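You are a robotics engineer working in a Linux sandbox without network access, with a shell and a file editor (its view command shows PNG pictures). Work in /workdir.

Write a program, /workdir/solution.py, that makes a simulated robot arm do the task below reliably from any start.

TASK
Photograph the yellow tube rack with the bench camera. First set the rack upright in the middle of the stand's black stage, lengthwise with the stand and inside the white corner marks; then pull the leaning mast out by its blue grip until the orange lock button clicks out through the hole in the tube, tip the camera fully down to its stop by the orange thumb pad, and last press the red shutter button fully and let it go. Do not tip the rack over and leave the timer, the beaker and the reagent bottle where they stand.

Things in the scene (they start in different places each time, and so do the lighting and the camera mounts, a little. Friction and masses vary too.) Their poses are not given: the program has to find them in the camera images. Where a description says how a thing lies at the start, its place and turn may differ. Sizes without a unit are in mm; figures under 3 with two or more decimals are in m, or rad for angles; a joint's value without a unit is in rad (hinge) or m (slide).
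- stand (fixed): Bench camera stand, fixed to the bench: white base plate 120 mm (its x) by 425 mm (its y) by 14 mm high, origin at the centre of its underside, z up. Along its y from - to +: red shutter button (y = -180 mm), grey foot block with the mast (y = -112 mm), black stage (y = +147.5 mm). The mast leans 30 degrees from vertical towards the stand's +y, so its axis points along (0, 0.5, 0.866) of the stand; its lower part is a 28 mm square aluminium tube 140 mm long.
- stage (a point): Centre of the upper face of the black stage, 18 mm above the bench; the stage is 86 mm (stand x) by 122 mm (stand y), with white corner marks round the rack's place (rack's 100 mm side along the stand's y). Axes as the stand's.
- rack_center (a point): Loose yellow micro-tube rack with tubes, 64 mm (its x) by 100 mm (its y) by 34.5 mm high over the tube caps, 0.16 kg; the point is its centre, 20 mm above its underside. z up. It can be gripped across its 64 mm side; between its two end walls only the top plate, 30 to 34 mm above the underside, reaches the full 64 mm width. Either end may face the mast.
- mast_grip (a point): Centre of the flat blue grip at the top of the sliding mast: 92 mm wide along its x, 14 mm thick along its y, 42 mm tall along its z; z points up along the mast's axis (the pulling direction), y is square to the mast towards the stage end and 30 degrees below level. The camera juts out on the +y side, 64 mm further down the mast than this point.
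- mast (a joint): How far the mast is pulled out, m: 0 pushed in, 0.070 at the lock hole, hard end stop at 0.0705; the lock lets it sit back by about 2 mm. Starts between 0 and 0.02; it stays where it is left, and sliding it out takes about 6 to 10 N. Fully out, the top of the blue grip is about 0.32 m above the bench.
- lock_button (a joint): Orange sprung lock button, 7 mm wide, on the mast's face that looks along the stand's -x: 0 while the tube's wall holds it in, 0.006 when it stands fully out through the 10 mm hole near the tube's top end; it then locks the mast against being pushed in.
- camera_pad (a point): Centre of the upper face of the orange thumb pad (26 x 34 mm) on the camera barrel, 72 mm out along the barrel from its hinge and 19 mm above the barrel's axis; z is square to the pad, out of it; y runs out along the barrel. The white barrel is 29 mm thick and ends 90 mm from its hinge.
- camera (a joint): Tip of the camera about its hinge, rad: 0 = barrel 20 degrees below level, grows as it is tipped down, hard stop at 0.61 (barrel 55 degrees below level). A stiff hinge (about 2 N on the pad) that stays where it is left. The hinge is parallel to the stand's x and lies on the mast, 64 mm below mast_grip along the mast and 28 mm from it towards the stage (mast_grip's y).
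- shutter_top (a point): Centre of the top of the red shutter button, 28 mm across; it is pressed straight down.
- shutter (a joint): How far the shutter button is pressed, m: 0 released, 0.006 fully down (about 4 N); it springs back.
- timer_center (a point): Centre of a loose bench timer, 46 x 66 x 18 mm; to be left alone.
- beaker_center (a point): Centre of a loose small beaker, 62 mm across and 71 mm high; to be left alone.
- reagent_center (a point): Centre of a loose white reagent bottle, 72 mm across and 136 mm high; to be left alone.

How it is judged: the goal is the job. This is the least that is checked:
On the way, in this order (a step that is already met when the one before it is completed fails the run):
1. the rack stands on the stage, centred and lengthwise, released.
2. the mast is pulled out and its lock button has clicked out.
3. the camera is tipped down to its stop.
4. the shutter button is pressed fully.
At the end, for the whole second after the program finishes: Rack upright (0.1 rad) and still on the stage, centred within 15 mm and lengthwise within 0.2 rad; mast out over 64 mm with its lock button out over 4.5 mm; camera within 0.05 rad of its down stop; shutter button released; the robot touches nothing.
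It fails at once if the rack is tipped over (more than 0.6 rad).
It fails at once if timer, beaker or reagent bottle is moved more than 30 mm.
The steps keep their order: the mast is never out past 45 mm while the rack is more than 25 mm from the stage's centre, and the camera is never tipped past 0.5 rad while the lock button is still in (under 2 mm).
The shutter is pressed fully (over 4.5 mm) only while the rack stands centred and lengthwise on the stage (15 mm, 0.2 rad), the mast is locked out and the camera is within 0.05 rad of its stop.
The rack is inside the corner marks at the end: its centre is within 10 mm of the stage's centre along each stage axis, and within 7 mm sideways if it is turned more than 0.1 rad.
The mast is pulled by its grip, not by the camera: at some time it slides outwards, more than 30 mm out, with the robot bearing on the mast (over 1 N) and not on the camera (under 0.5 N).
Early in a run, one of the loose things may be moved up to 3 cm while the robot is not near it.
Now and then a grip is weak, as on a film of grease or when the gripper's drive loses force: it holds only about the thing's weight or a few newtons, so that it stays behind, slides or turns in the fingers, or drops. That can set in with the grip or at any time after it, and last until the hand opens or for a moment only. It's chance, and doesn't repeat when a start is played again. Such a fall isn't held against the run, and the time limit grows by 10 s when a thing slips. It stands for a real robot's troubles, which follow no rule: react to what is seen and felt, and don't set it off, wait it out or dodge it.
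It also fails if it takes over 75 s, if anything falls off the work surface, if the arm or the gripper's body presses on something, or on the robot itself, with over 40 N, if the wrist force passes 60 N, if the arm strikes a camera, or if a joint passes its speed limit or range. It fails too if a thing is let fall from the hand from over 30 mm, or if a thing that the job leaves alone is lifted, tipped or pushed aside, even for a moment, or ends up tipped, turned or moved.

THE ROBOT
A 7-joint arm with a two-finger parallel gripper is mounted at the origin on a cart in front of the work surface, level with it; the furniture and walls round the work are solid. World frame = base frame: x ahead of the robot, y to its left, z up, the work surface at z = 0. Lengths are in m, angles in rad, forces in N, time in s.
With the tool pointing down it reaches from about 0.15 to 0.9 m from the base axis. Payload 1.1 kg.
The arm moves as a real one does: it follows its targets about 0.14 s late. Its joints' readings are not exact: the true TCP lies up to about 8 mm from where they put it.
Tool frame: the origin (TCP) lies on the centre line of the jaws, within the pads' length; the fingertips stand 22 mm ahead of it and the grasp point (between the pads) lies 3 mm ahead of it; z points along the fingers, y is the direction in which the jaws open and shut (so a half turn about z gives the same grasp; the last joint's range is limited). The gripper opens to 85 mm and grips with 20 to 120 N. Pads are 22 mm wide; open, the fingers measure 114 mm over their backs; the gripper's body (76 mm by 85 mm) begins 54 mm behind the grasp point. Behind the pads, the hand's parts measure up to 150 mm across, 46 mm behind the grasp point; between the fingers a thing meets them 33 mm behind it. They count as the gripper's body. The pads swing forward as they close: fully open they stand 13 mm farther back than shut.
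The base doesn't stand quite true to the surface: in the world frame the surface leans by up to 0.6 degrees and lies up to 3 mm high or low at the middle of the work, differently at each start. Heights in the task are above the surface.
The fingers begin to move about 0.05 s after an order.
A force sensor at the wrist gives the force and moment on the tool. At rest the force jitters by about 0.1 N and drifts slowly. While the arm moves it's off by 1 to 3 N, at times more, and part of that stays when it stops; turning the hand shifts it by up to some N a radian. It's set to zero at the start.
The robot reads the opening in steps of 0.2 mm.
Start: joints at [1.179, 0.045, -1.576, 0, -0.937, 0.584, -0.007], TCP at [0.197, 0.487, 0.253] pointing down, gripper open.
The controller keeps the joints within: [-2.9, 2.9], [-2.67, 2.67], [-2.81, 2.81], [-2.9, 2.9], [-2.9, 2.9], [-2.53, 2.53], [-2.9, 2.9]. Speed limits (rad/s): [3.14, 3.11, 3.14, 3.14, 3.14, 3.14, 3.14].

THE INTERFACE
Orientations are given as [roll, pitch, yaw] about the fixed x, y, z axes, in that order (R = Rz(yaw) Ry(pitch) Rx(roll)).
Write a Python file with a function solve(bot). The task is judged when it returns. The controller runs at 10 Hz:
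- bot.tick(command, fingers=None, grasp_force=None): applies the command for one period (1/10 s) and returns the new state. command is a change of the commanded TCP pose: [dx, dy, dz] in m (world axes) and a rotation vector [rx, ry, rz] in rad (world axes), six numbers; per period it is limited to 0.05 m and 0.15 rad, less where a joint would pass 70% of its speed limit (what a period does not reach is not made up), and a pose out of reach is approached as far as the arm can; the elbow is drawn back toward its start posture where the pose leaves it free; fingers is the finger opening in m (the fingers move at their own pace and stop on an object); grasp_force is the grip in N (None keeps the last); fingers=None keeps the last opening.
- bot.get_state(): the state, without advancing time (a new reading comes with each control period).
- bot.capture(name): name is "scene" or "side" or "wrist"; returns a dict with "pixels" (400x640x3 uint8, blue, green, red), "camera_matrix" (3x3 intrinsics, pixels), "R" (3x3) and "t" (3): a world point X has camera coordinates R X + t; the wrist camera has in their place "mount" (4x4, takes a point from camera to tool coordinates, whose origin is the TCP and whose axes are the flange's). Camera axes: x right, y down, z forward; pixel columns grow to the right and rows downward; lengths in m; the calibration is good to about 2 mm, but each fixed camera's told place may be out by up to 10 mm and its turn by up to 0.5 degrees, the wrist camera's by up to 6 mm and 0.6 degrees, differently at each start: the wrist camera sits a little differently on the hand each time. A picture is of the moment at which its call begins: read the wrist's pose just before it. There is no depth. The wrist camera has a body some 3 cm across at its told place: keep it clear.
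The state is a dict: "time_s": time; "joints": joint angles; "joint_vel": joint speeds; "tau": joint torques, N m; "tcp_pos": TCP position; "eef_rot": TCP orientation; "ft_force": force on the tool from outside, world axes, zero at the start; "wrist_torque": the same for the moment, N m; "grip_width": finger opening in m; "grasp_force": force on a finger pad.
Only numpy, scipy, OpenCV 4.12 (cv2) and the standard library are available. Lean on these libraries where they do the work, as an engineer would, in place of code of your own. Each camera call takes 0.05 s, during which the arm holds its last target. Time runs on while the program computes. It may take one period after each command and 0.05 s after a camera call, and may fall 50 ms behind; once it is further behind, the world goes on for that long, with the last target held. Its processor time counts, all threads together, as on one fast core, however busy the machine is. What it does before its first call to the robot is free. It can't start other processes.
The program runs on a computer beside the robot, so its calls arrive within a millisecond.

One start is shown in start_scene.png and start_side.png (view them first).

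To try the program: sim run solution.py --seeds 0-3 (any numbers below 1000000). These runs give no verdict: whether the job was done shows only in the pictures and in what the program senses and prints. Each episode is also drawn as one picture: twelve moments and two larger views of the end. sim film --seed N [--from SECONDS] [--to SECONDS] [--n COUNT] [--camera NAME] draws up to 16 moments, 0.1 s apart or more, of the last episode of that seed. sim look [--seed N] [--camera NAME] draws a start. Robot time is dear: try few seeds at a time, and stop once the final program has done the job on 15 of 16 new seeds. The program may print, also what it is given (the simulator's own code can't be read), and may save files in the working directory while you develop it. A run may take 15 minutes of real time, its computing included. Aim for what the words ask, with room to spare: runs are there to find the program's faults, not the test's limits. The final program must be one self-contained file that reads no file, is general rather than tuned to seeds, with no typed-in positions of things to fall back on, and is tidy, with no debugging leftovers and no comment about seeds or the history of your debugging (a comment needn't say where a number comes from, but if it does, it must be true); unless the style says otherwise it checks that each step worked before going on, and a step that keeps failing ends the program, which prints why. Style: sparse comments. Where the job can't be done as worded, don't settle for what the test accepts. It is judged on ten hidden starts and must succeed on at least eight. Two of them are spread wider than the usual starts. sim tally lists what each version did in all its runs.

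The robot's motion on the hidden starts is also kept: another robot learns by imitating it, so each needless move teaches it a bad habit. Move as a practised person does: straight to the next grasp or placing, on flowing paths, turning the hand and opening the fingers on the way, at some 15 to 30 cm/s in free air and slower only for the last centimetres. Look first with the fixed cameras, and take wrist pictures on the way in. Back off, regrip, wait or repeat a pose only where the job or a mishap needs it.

View /workdir/start_scene.png

View /workdir/start_side.png

```bash
cd /workdir; ls -la; sim --help; sim run --help; sim look --help; sim film --help; nproc; python3 -V
```

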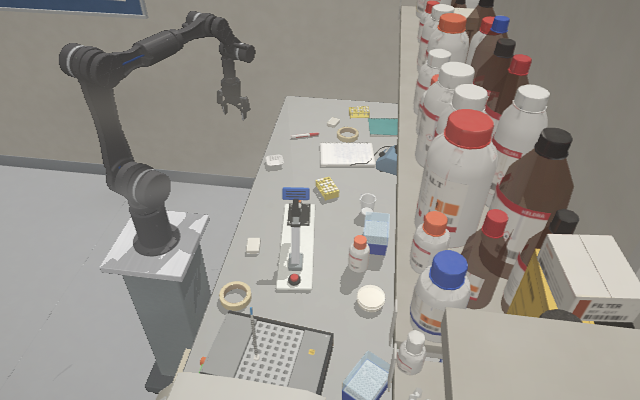

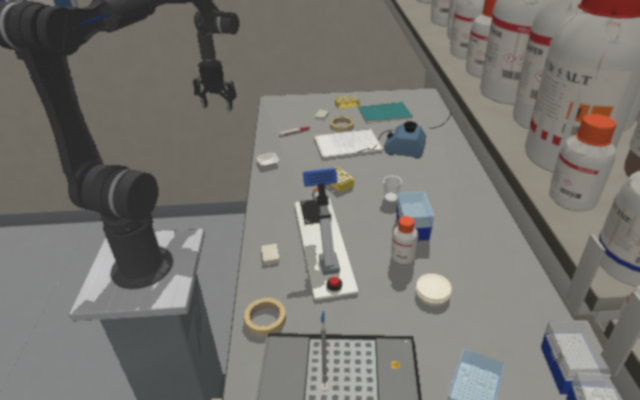

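```text
total 540
drwxr-xr-x  3 agent agent   4096 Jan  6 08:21 .
drwxr-xr-x 23 root  root    4096 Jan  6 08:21 ..
drwxr-xr-x  2 agent agent   4096 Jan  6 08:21 pics
-rw-r--r--  1 agent agent 270995 Jan  1  1970 start_scene.png
-rw-r--r--  1 agent agent 264438 Jan  1  1970 start_side.png
usage: sim [-h] {run,look,film,tally} ...

positional arguments:
  {run,look,film,tally}

options:
  -h, --help            show this help message and exit
usage: sim run [-h] [--seeds SEEDS] [--film] program

positional arguments:
  program

options:
  -h, --help     show this help message and exit
  --seeds SEEDS
  --film
usage: sim look [-h] [--seed SEED] [--camera CAMERA]

options:
  -h, --help       show this help message and exit
  --seed SEED
  --camera CAMERA
usage: sim film [-h] [--seed SEED] [--from START] [--to STOP] [--n N]
                [--camera CAMERA]

options:
  -h, --help       show this help message and exit
  --seed SEED
  --from START
  --to STOP
  --n N
  --camera CAMERA
4
Python 3.13.15
```

```bash
cd /workdir; for s in 0 1 2; do sim look --seed $s; done; sim look --seed 0 --camera wrist; ls pics; python3 -c "import cv2,scipy,numpy;print(cv2.__version__,scipy.__version__,numpy.__version__)"; pip list 2>/dev/null
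```

```text
picture: /workdir/pics/look_1.png
picture: /workdir/pics/look_2.png
picture: /workdir/pics/look_3.png
picture: /workdir/pics/look_4.png
look_1.png
look_2.png
look_3.png
look_4.png
4.12.0 1.16.1 2.3.5
```

View /workdir/pics/look_1.png

View /workdir/pics/look_2.png

View /workdir/pics/look_4.png

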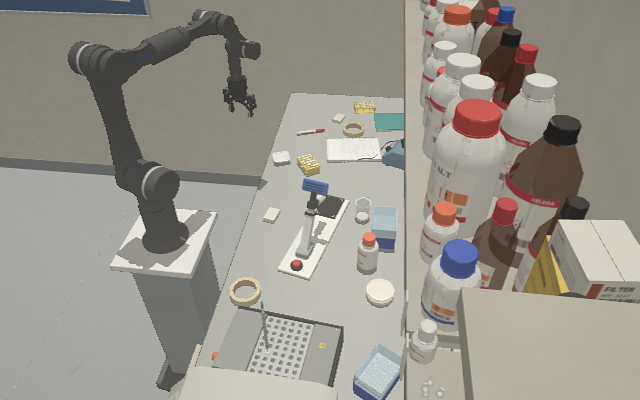

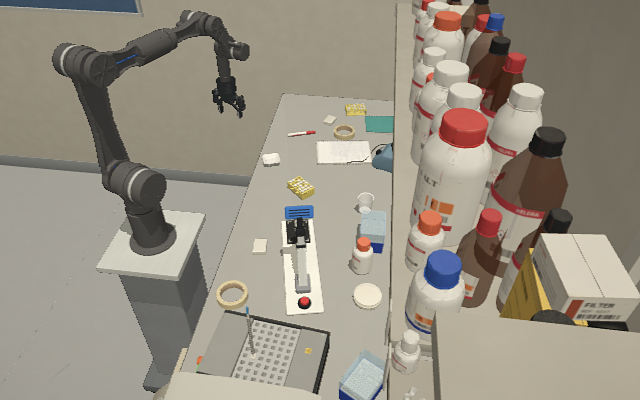

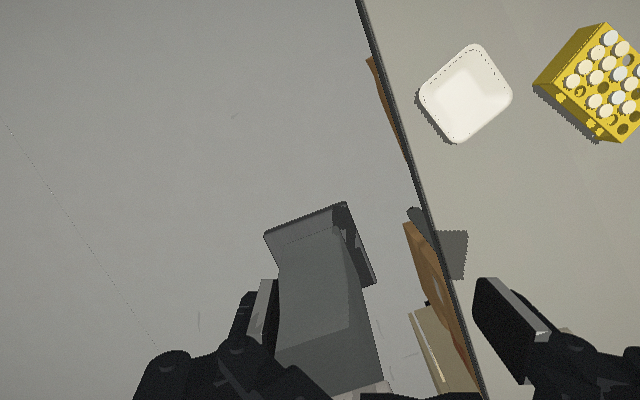

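```bash
cd /workdir; mkdir -p data; cat > probe.py <<'E'
import pickle, time, numpy as np
def solve(bot):
    s=bot.get_state()
    d={n:bot.capture(n) for n in ("scene","side","wrist")}
    d['state']=s
    np.set_printoptions(precision=4,suppress=True)
    import glob
    n=len(glob.glob('/workdir/data/start_*.pkl'))
    tag=str(time.time_ns())
    pickle.dump(d,open(f'/workdir/data/start_{tag}.pkl','wb'))
    print(tag)
    if n<1:
        print(s)
        for k in ("scene","side","wrist"):
            print(k,{a:b for a,b in d[k].items() if a!='pixels'})
E
sim run probe.py --seeds 0-0; ls data; sim tally
```

```text
seed 0: ran (1.45 s)
  peaks (forces smoothed over 0.04 s; joint_speed as a share of its limit): {'wrist_N': 0.06, 'joint_speed': 0.0}
  printed:
    1799223770877767274
    {'time_s': 0.0, 'joints': array([ 1.1785,  0.0452, -1.5765,  0.0001, -0.9369,  0.5843, -0.0075]), 'joint_vel': array([-0.0006, -0.0004, -0.0007,  0.    , -0.    ,  0.0009, -0.    ]), 'tau': array([ -0.0446, -29.5196,  26.8519,  -0.6862,   1.5434,  -0.0035,
             0.0036]), 'tcp_pos': array([0.1969, 0.4863, 0.2526]), 'eef_rot': array([-3.1415,  0.0013,  1.1859]), 'ft_force': array([0., 0., 0.]), 'wrist_torque': array([-0.0019, -0.0012, -0.0028]), 'grasp_force': 0.0, 'grip_width': 0.085491}
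    scene {'camera_matrix': array([[483.4642,   0.    , 312.2398],
           [  0.    , 483.4642, 199.5669],
           [  0.    ,   0.    ,   1.    ]]), 'R': array([[ 0.9905,  0.1352, -0.0237],
           [ 0.0702, -0.6473, -0.759 ],
           [-0.118 ,  0.7501, -0.6507]]), 't': array([-0.5464,  0.1579,  1.8137])}
    side {'camera_matrix': array([[477.9176,   0.    , 331.288 ],
           [  0.    , 477.9176, 193.2609],
           [  0.    ,   0.    ,   1.    ]]), 'R': array([[ 0.9958, -0.0889, -0.0231],
           [-0.0698, -0.5698, -0.8188],
           [ 0.0597,  0.8169, -0.5736]]), 't': array([-0.5337,  0.2286,  1.3528])}
    wrist {'camera_matrix': array([[337.6296,   0.    , 315.5044],
           [  0.    , 337.6296, 204.6477],
           [  0.    ,   0.    ,   1.    ]]), 'mount': array([[-0.0008, -0.9487, -0.3162,  0.0807],
           [ 1.    , -0.0007, -0.0003, -0.0244],
           [ 0.0001, -0.3162,  0.9487, -0.1203],
           [ 0.    ,  0.    ,  0.    ,  1.    ]])}
1 run
start_1799223770877767274.pkl
version 1, probe.py: 1 runs, on seeds 0; peak wrist force 0 N, highest fall 0 mm, largest shift of a thing to be left alone 0 mm
The program as it stands hasn't run.
```

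```bash
cd /workdir; sim run probe.py --seeds 1-11 | grep -v peaks; cat > mont.py <<'E'
import pickle,glob,cv2,numpy as np
fs=sorted(glob.glob('data/start_*.pkl'))
for cam in ('scene','side'):
    T=[]
    for f in fs:
        d=pickle.load(open(f,'rb'))
        T.append(cv2.resize(d[cam]['pixels'][90:330,220:460],None,fx=2,fy=2,interpolation=cv2.INTER_CUBIC))
    cv2.imwrite(f'pics/m_{cam}.png',np.vstack([np.hstack(T[i:i+4]) for i in range(0,12,4)]))
for f in fs:
    d=pickle.load(open(f,'rb'))
    print([np.round(-d[c]['R'].T@d[c]['t'],3) for c in ('scene','side')], np.round(d['wrist']['mount'][:3,3],4), d['wrist']['camera_matrix'][0])
E
python3 mont.py
```

View /workdir/pics/m_scene.png

View /workdir/pics/m_side.png

```text
seed 1: ran (1.45 s)
  printed:
    1799223789201604350
seed 2: ran (1.45 s)
  printed:
    1799223789120186142
seed 3: ran (1.45 s)
  printed:
    1799223789988911203
seed 4: ran (1.45 s)
  printed:
    1799223791270662580
seed 5: ran (1.45 s)
  printed:
    1799223793955745270
seed 6: ran (1.45 s)
  printed:
    1799223794129762575
seed 7: ran (1.45 s)
  printed:
    1799223795704676211
seed 8: ran (1.45 s)
  printed:
    1799223796662568356
seed 9: ran (1.45 s)
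  printed:
    1799223798596808170
seed 10: ran (1.45 s)
  printed:
    1799223798571866352
seed 11: ran (1.45 s)
  printed:
    1799223800092876040
11 run
[array([ 0.744, -1.184,  1.287]), array([ 0.467, -1.022,  0.951])] [ 0.0807 -0.0244 -0.1203] [337.62957312   0.         315.50441136]
[array([ 0.736, -1.183,  1.287]), array([ 0.489, -1.022,  0.965])] [ 0.0807 -0.0244 -0.1203] [337.62957312   0.         315.50441136]
[array([ 0.772, -1.157,  1.289]), array([ 0.492, -1.012,  0.979])] [ 0.0807 -0.0244 -0.1203] [337.62957312   0.         315.50441136]
[array([ 0.736, -1.166,  1.297]), array([ 0.456, -1.019,  0.965])] [ 0.0807 -0.0244 -0.1203] [337.62957312   0.         315.50441136]
[array([ 0.763, -1.15 ,  1.32 ]), array([ 0.479, -1.011,  0.984])] [ 0.0807 -0.0244 -0.1203] [337.62957312   0.         315.50441136]
[array([ 0.753, -1.158,  1.279]), array([ 0.493, -1.031,  0.956])] [ 0.0807 -0.0244 -0.1203] [337.62957312   0.         315.50441136]
[array([ 0.772, -1.148,  1.315]), array([ 0.475, -1.02 ,  0.983])] [ 0.0807 -0.0244 -0.1203] [337.62957312   0.         315.50441136]
[array([ 0.723, -1.178,  1.278]), array([ 0.463, -1.042,  0.943])] [ 0.0807 -0.0244 -0.1203] [337.62957312   0.         315.50441136]
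[array([ 0.736, -1.154,  1.309]), array([ 0.497, -1.01 ,  0.975])] [ 0.0807 -0.0244 -0.1203] [337.62957312   0.         315.50441136]
[array([ 0.739, -1.157,  1.285]), array([ 0.487, -0.997,  0.955])] [ 0.0807 -0.0244 -0.1203] [337.62957312   0.         315.50441136]
[array([ 0.747, -1.138,  1.293]), array([ 0.491, -1.032,  0.964])] [ 0.0807 -0.0244 -0.1203] [337.62957312   0.         315.50441136]
[array([ 0.725, -1.148,  1.312]), array([ 0.469, -1.017,  0.965])] [ 0.0807 -0.0244 -0.1203] [337.62957312   0.         315.50441136]
```

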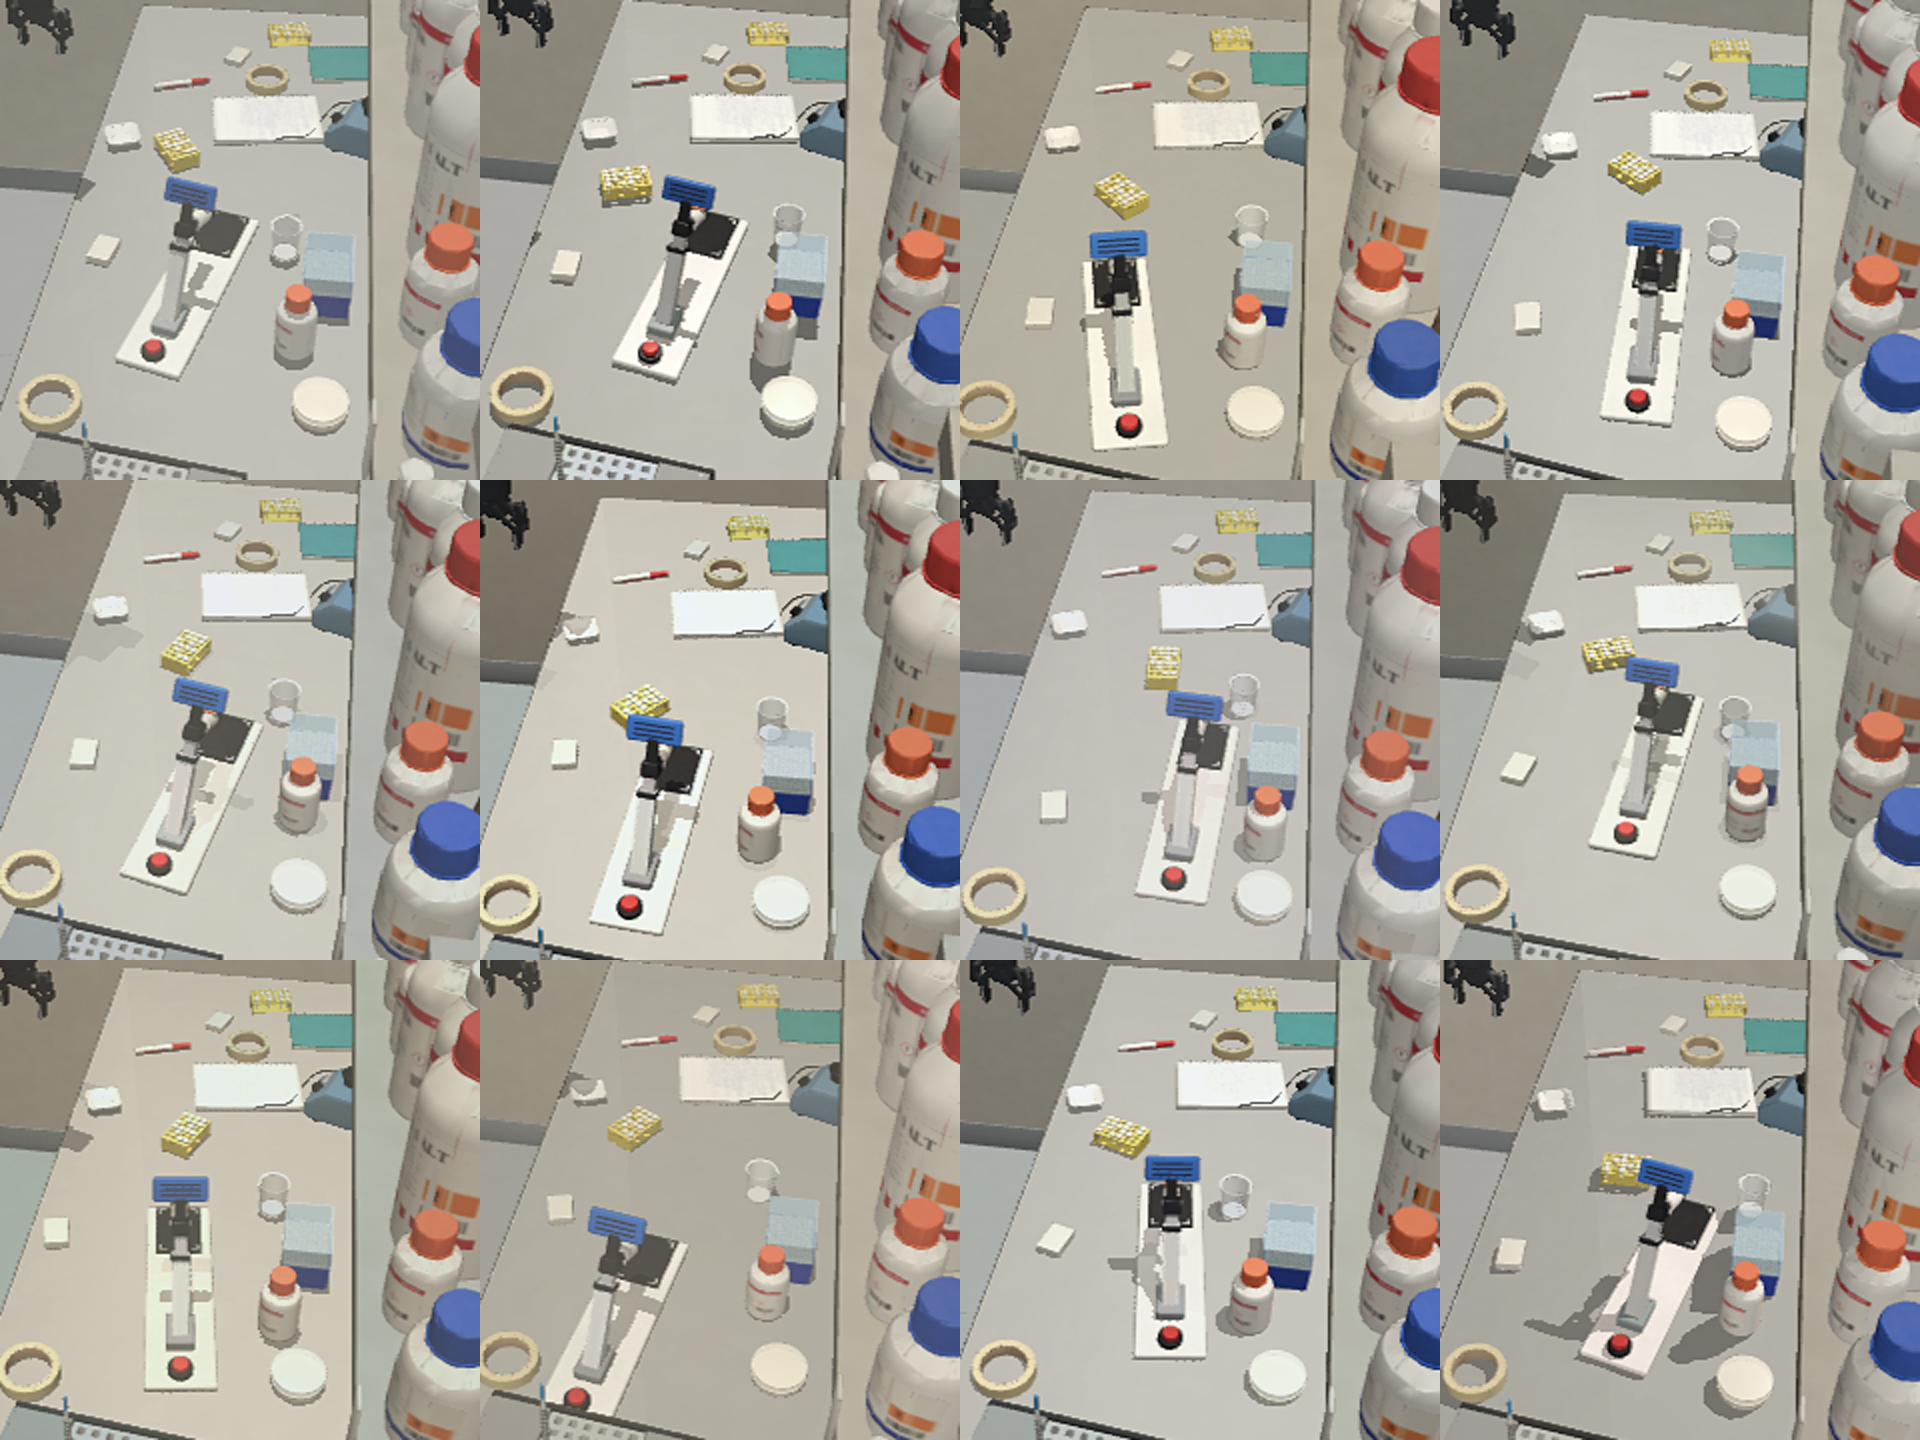

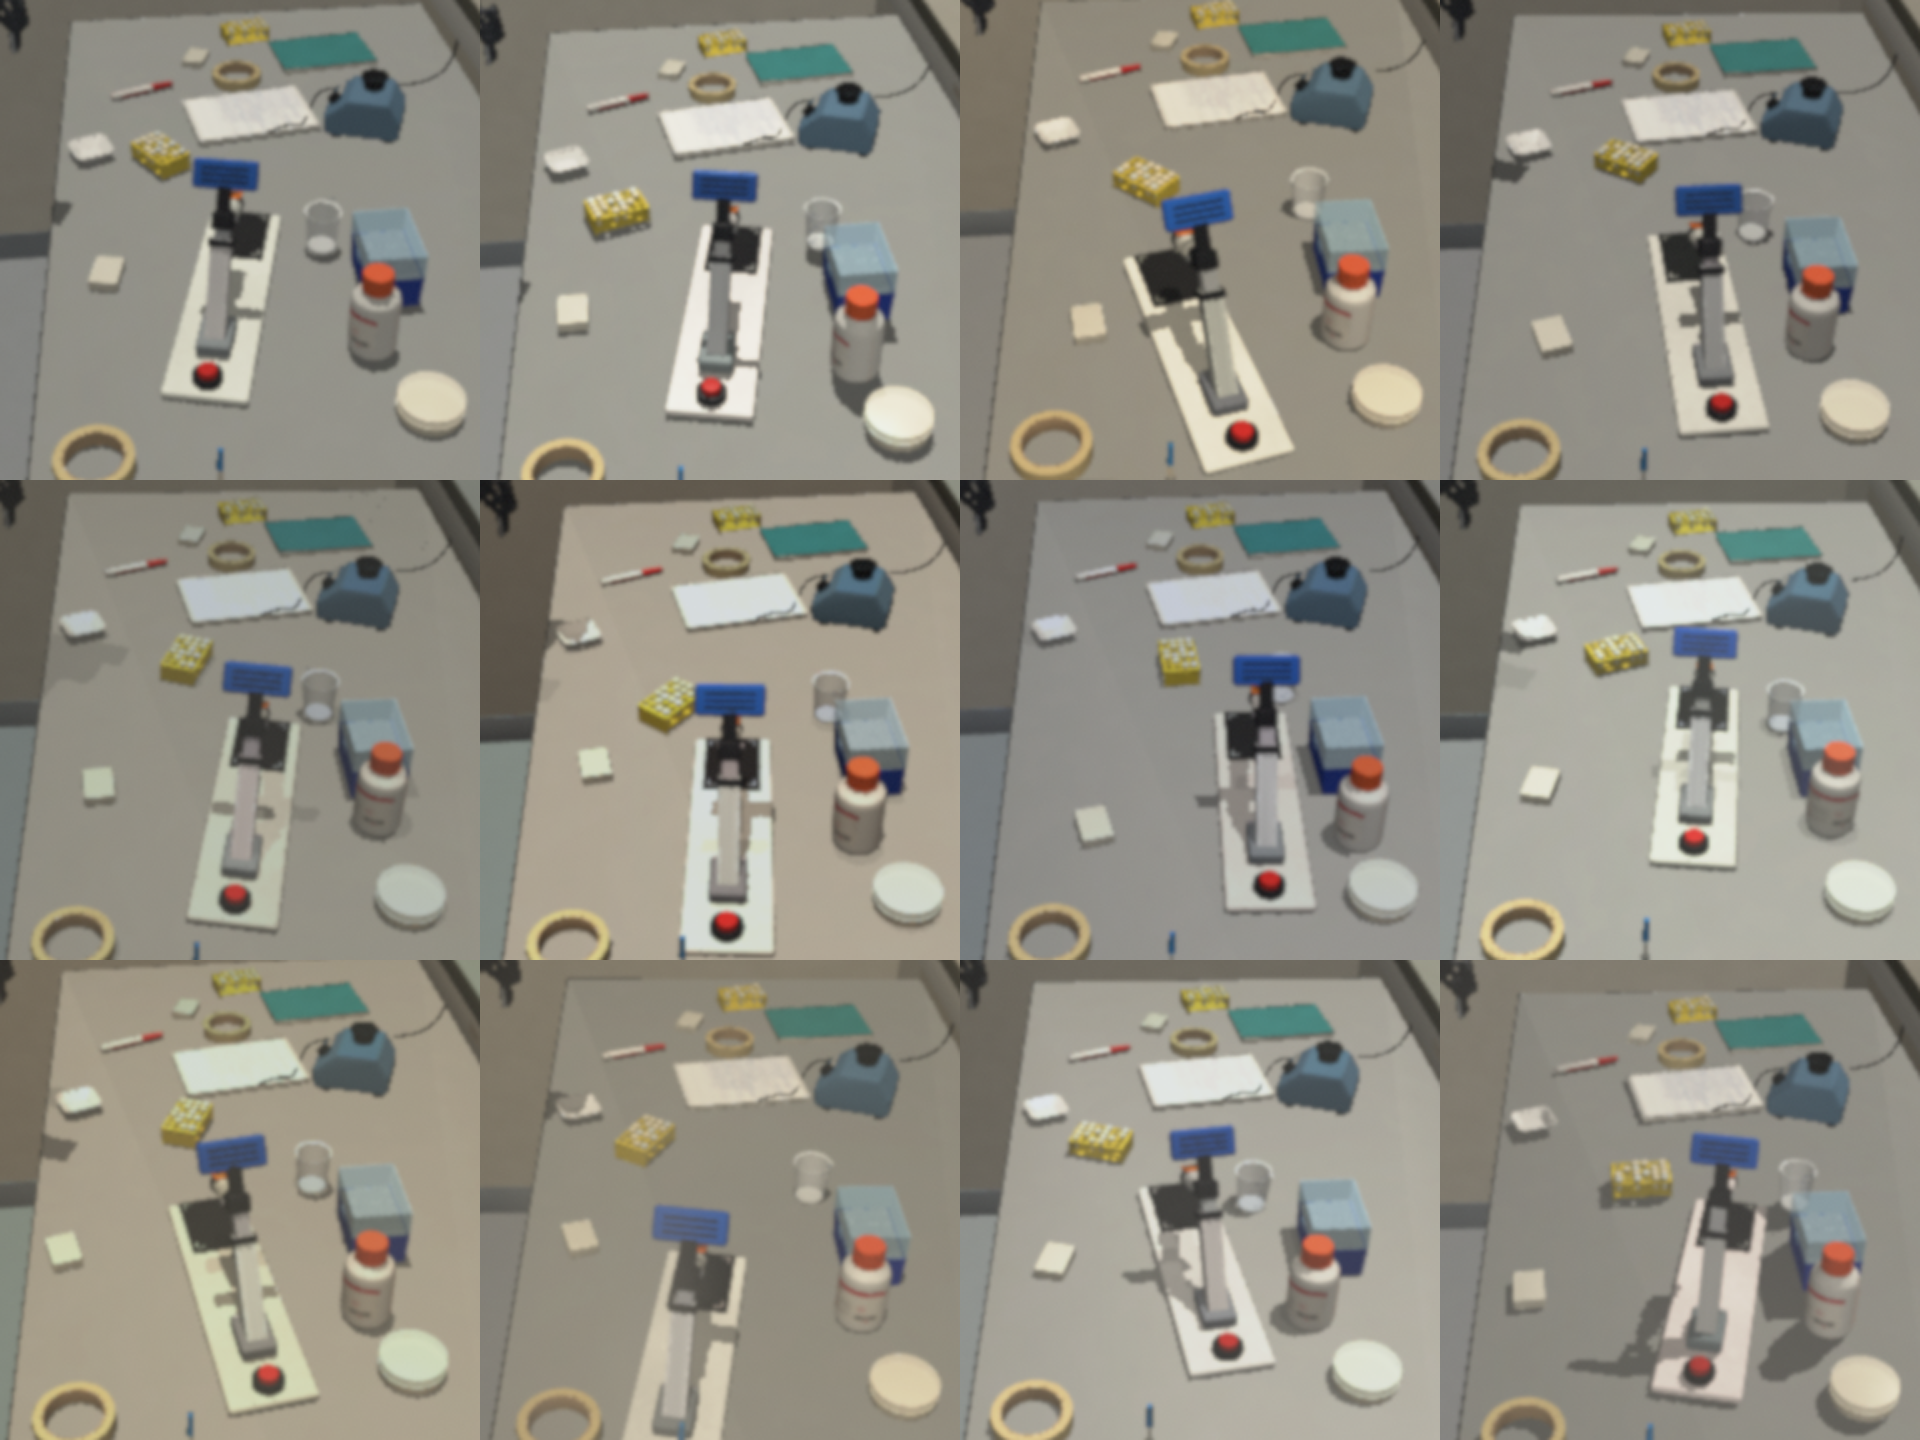

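```bash
cd /workdir; cat > g1.py <<'E'
import pickle,glob,cv2,numpy as np
np.set_printoptions(precision=3,suppress=True,linewidth=200)
fs=sorted(glob.glob('data/start_*.pkl'))
def ray(c,uv):
    d=c['R'].T@np.linalg.solve(c['camera_matrix'],[uv[0],uv[1],1]); return -c['R'].T@c['t'],d/np.linalg.norm(d)
def onz(c,uv,z):
    o,d=ray(c,uv); return o+d*(z-o[2])/d[2]
def blobs(m,amin=15):
    n,l,st,ce=cv2.connectedComponentsWithStats(m.astype(np.uint8))
    return [(ce[i],st[i]) for i in range(1,n) if st[i,4]>=amin]
for f in fs:
    d=pickle.load(open(f,'rb'));print(f)
    for cam in ('scene','side'):
        c=d[cam];h,s,v=cv2.split(cv2.cvtColor(c['pixels'],cv2.COLOR_BGR2HSV))
        for nm,m,z in (('blue',(h>100)&(h<125)&(s>130)&(v>50),.245),('red',((h<5)|(h>172))&(s>130)&(v>60),.035),('yel',(h>20)&(h<35)&(s>120)&(v>60),.025)):
            o=[]
            for ce,st in blobs(m):
                p=onz(c,ce,z)
                if .25<p[0]<.8 and abs(p[1])<.7:o.append((p[:2].round(3).tolist(),int(st[4]),cv2.cvtColor(c['pixels'],cv2.COLOR_BGR2HSV)[int(ce[1]),int(ce[0])].tolist()))
            print('  ',cam,nm,o)
T=[pickle.load(open(f,'rb'))['wrist']['pixels'] for f in fs]
cv2.imwrite('pics/m_w.png',np.vstack([np.hstack(T[i:i+3]) for i in range(0,12,3)]))
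E
python3 g1.py
```

View /workdir/pics/m_w.png

```text
data/start_1799223770877767274.pkl
   scene blue []
   scene red [([0.506, -0.077], 32, [2, 142, 217])]
   scene yel [([0.633, -0.384], 20, [22, 126, 199])]
   side blue [([0.55, 0.061], 387, [109, 171, 100]), ([0.736, -0.209], 88, [115, 169, 83])]
   side red [([0.506, -0.1], 77, [1, 196, 189])]
   side yel [([0.464, 0.455], 239, [25, 167, 159]), ([0.656, -0.389], 43, [22, 186, 171])]
data/start_1799223789120186142.pkl
   scene blue [([0.592, 0.078], 238, [110, 175, 134]), ([0.774, -0.631], 241, [73, 12, 193])]
   scene red [([0.554, -0.095], 45, [1, 144, 228])]
   scene yel [([0.438, 0.334], 135, [24, 150, 148]), ([0.635, -0.385], 23, [22, 145, 210])]
   side blue [([0.598, 0.073], 379, [110, 162, 101]), ([0.704, -0.17], 26, [115, 145, 72]), ([0.759, -0.192], 33, [115, 177, 95])]
   side red [([0.564, -0.099], 72, [1, 165, 225])]
   side yel [([0.444, 0.331], 250, [24, 142, 153]), ([0.667, -0.384], 47, [22, 187, 188])]
data/start_1799223789201604350.pkl
   scene blue [([0.565, -0.042], 297, [107, 162, 192]), ([0.762, -0.629], 81, [114, 177, 101])]
   scene red [([0.607, -0.228], 66, [1, 171, 222])]
   scene yel [([0.508, 0.324], 194, [21, 40, 240]), ([0.643, -0.394], 26, [22, 149, 200])]
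   side blue [([0.564, -0.055], 476, [108, 175, 130])]
   side red [([0.603, -0.241], 106, [1, 201, 209])]
   side yel [([0.502, 0.309], 278, [22, 115, 189]), ([0.661, -0.4], 27, [21, 189, 179])]
data/start_1799223789988911203.pkl
   scene blue [([0.616, -0.007], 261, [109, 147, 116]), ([0.748, -0.631], 39, [114, 177, 95])]
   scene red [([0.624, -0.172], 55, [1, 169, 220])]
   scene yel [([0.525, 0.405], 148, [26, 119, 237]), ([0.639, -0.402], 23, [23, 146, 205])]
   side blue [([0.614, -0.014], 410, [109, 164, 101]), ([0.749, -0.211], 27, [115, 152, 74])]
   side red [([0.626, -0.174], 81, [1, 200, 181])]
   side yel [([0.526, 0.402], 212, [25, 163, 147]), ([0.665, -0.396], 41, [22, 189, 165])]
data/start_1799223791270662580.pkl
   scene blue [([0.591, 0.041], 47, [109, 130, 180]), ([0.755, -0.63], 140, [115, 148, 98])]
   scene red [([0.556, -0.163], 45, [2, 148, 227])]
   scene yel [([0.626, -0.393], 21, [24, 132, 189])]
   side blue [([0.608, 0.019], 214, [110, 124, 103]), ([0.595, 0.022], 16, [110, 136, 114])]
   side red [([0.563, -0.17], 70, [1, 180, 184])]
   side yel [([0.514, 0.359], 180, [26, 111, 145]), ([0.656, -0.394], 36, [23, 165, 145])]
data/start_1799223793955745270.pkl
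   scene blue [([0.579, -0.039], 288, [108, 172, 187]), ([0.8, -0.174], 147, [114, 180, 98])]
   scene red [([0.559, -0.222], 61, [1, 167, 229])]
   scene yel [([0.535, 0.255], 47, [24, 96, 135]), ([0.467, 0.226], 41, [24, 146, 138]), ([0.638, -0.404], 24, [25, 144, 196])]
   side blue [([0.574, -0.029], 463, [109, 173, 122]), ([0.746, -0.204], 71, [114, 172, 74])]
   side red [([0.555, -0.214], 95, [1, 202, 210])]
   side yel [([0.49, 0.251], 249, [28, 48, 179]), ([0.655, -0.39], 44, [24, 187, 157])]
data/start_1799223794129762575.pkl
   scene blue [([0.665, 0.041], 128, [112, 105, 143]), ([0.757, -0.619], 41, [116, 129, 107])]
   scene red [([0.652, -0.149], 48, [1, 147, 226])]
   scene yel [([0.64, -0.391], 20, [23, 131, 189])]
   side blue [([0.67, 0.039], 429, [110, 179, 120]), ([0.711, -0.184], 123, [114, 190, 83])]
   side red [([0.658, -0.151], 87, [1, 202, 188])]
   side yel [([0.573, 0.357], 166, [26, 171, 133]), ([0.669, -0.381], 37, [23, 187, 150])]
data/start_1799223795704676211.pkl
   scene blue [([0.612, 0.109], 139, [110, 116, 147]), ([0.749, -0.632], 41, [115, 126, 89])]
   scene red [([0.585, -0.067], 44, [2, 151, 234])]
   scene yel [([0.635, -0.391], 22, [24, 133, 199])]
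   side blue [([0.604, 0.111], 111, [111, 116, 130])]
   side red [([0.582, -0.07], 57, [1, 183, 226])]
   side yel [([0.458, 0.41], 99, [30, 39, 197]), ([0.5, 0.408], 38, [26, 140, 146]), ([0.656, -0.383], 38, [24, 174, 180])]
data/start_1799223796662568356.pkl
   scene blue []
   scene red [([0.621, -0.199], 49, [3, 148, 224])]
   scene yel [([0.653, -0.404], 20, [25, 127, 183])]
   side blue []
   side red [([0.484, 0.694], 16, [4, 133, 178]), ([0.608, -0.203], 74, [2, 179, 208])]
   side yel [([0.532, 0.367], 197, [27, 138, 168]), ([0.658, -0.404], 41, [24, 160, 166])]
data/start_1799223798571866352.pkl
   scene blue [([0.759, -0.623], 108, [115, 162, 113])]
   scene red [([0.497, -0.271], 58, [2, 151, 203])]
   scene yel [([0.645, -0.382], 24, [21, 140, 198])]
   side blue []
   side red [([0.488, -0.27], 56, [3, 142, 178])]
   side yel [([0.479, 0.418], 19, [22, 106, 164]), ([0.435, 0.391], 121, [23, 135, 157]), ([0.658, -0.377], 15, [21, 170, 171])]
data/start_1799223798596808170.pkl
   scene blue [([0.59, 0.07], 277, [109, 170, 174]), ([0.795, -0.151], 183, [114, 181, 96]), ([0.746, -0.613], 43, [115, 185, 88])]
   scene red [([0.616, -0.11], 59, [1, 174, 213])]
   scene yel [([0.446, 0.384], 159, [23, 76, 147]), ([0.634, -0.385], 22, [24, 146, 191])]
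   side blue [([0.584, 0.063], 96, [112, 113, 111])]
   side red [([0.61, -0.119], 53, [1, 172, 196])]
   side yel [([0.44, 0.372], 199, [24, 132, 159]), ([0.652, -0.383], 37, [23, 164, 182])]
data/start_1799223800092876040.pkl
   scene blue [([0.62, 0.045], 271, [109, 171, 164]), ([0.735, -0.626], 28, [114, 175, 105])]
   scene red [([0.576, -0.146], 60, [1, 176, 199])]
   scene yel [([0.511, 0.27], 120, [24, 122, 173]), ([0.628, -0.404], 25, [22, 149, 207])]
   side blue [([0.645, 0.077], 84, [111, 108, 109])]
   side red [([0.589, -0.131], 60, [1, 161, 173])]
   side yel [([0.505, 0.29], 64, [24, 131, 134]), ([0.539, 0.291], 42, [24, 132, 141]), ([0.666, -0.385], 39, [21, 161, 168])]
```

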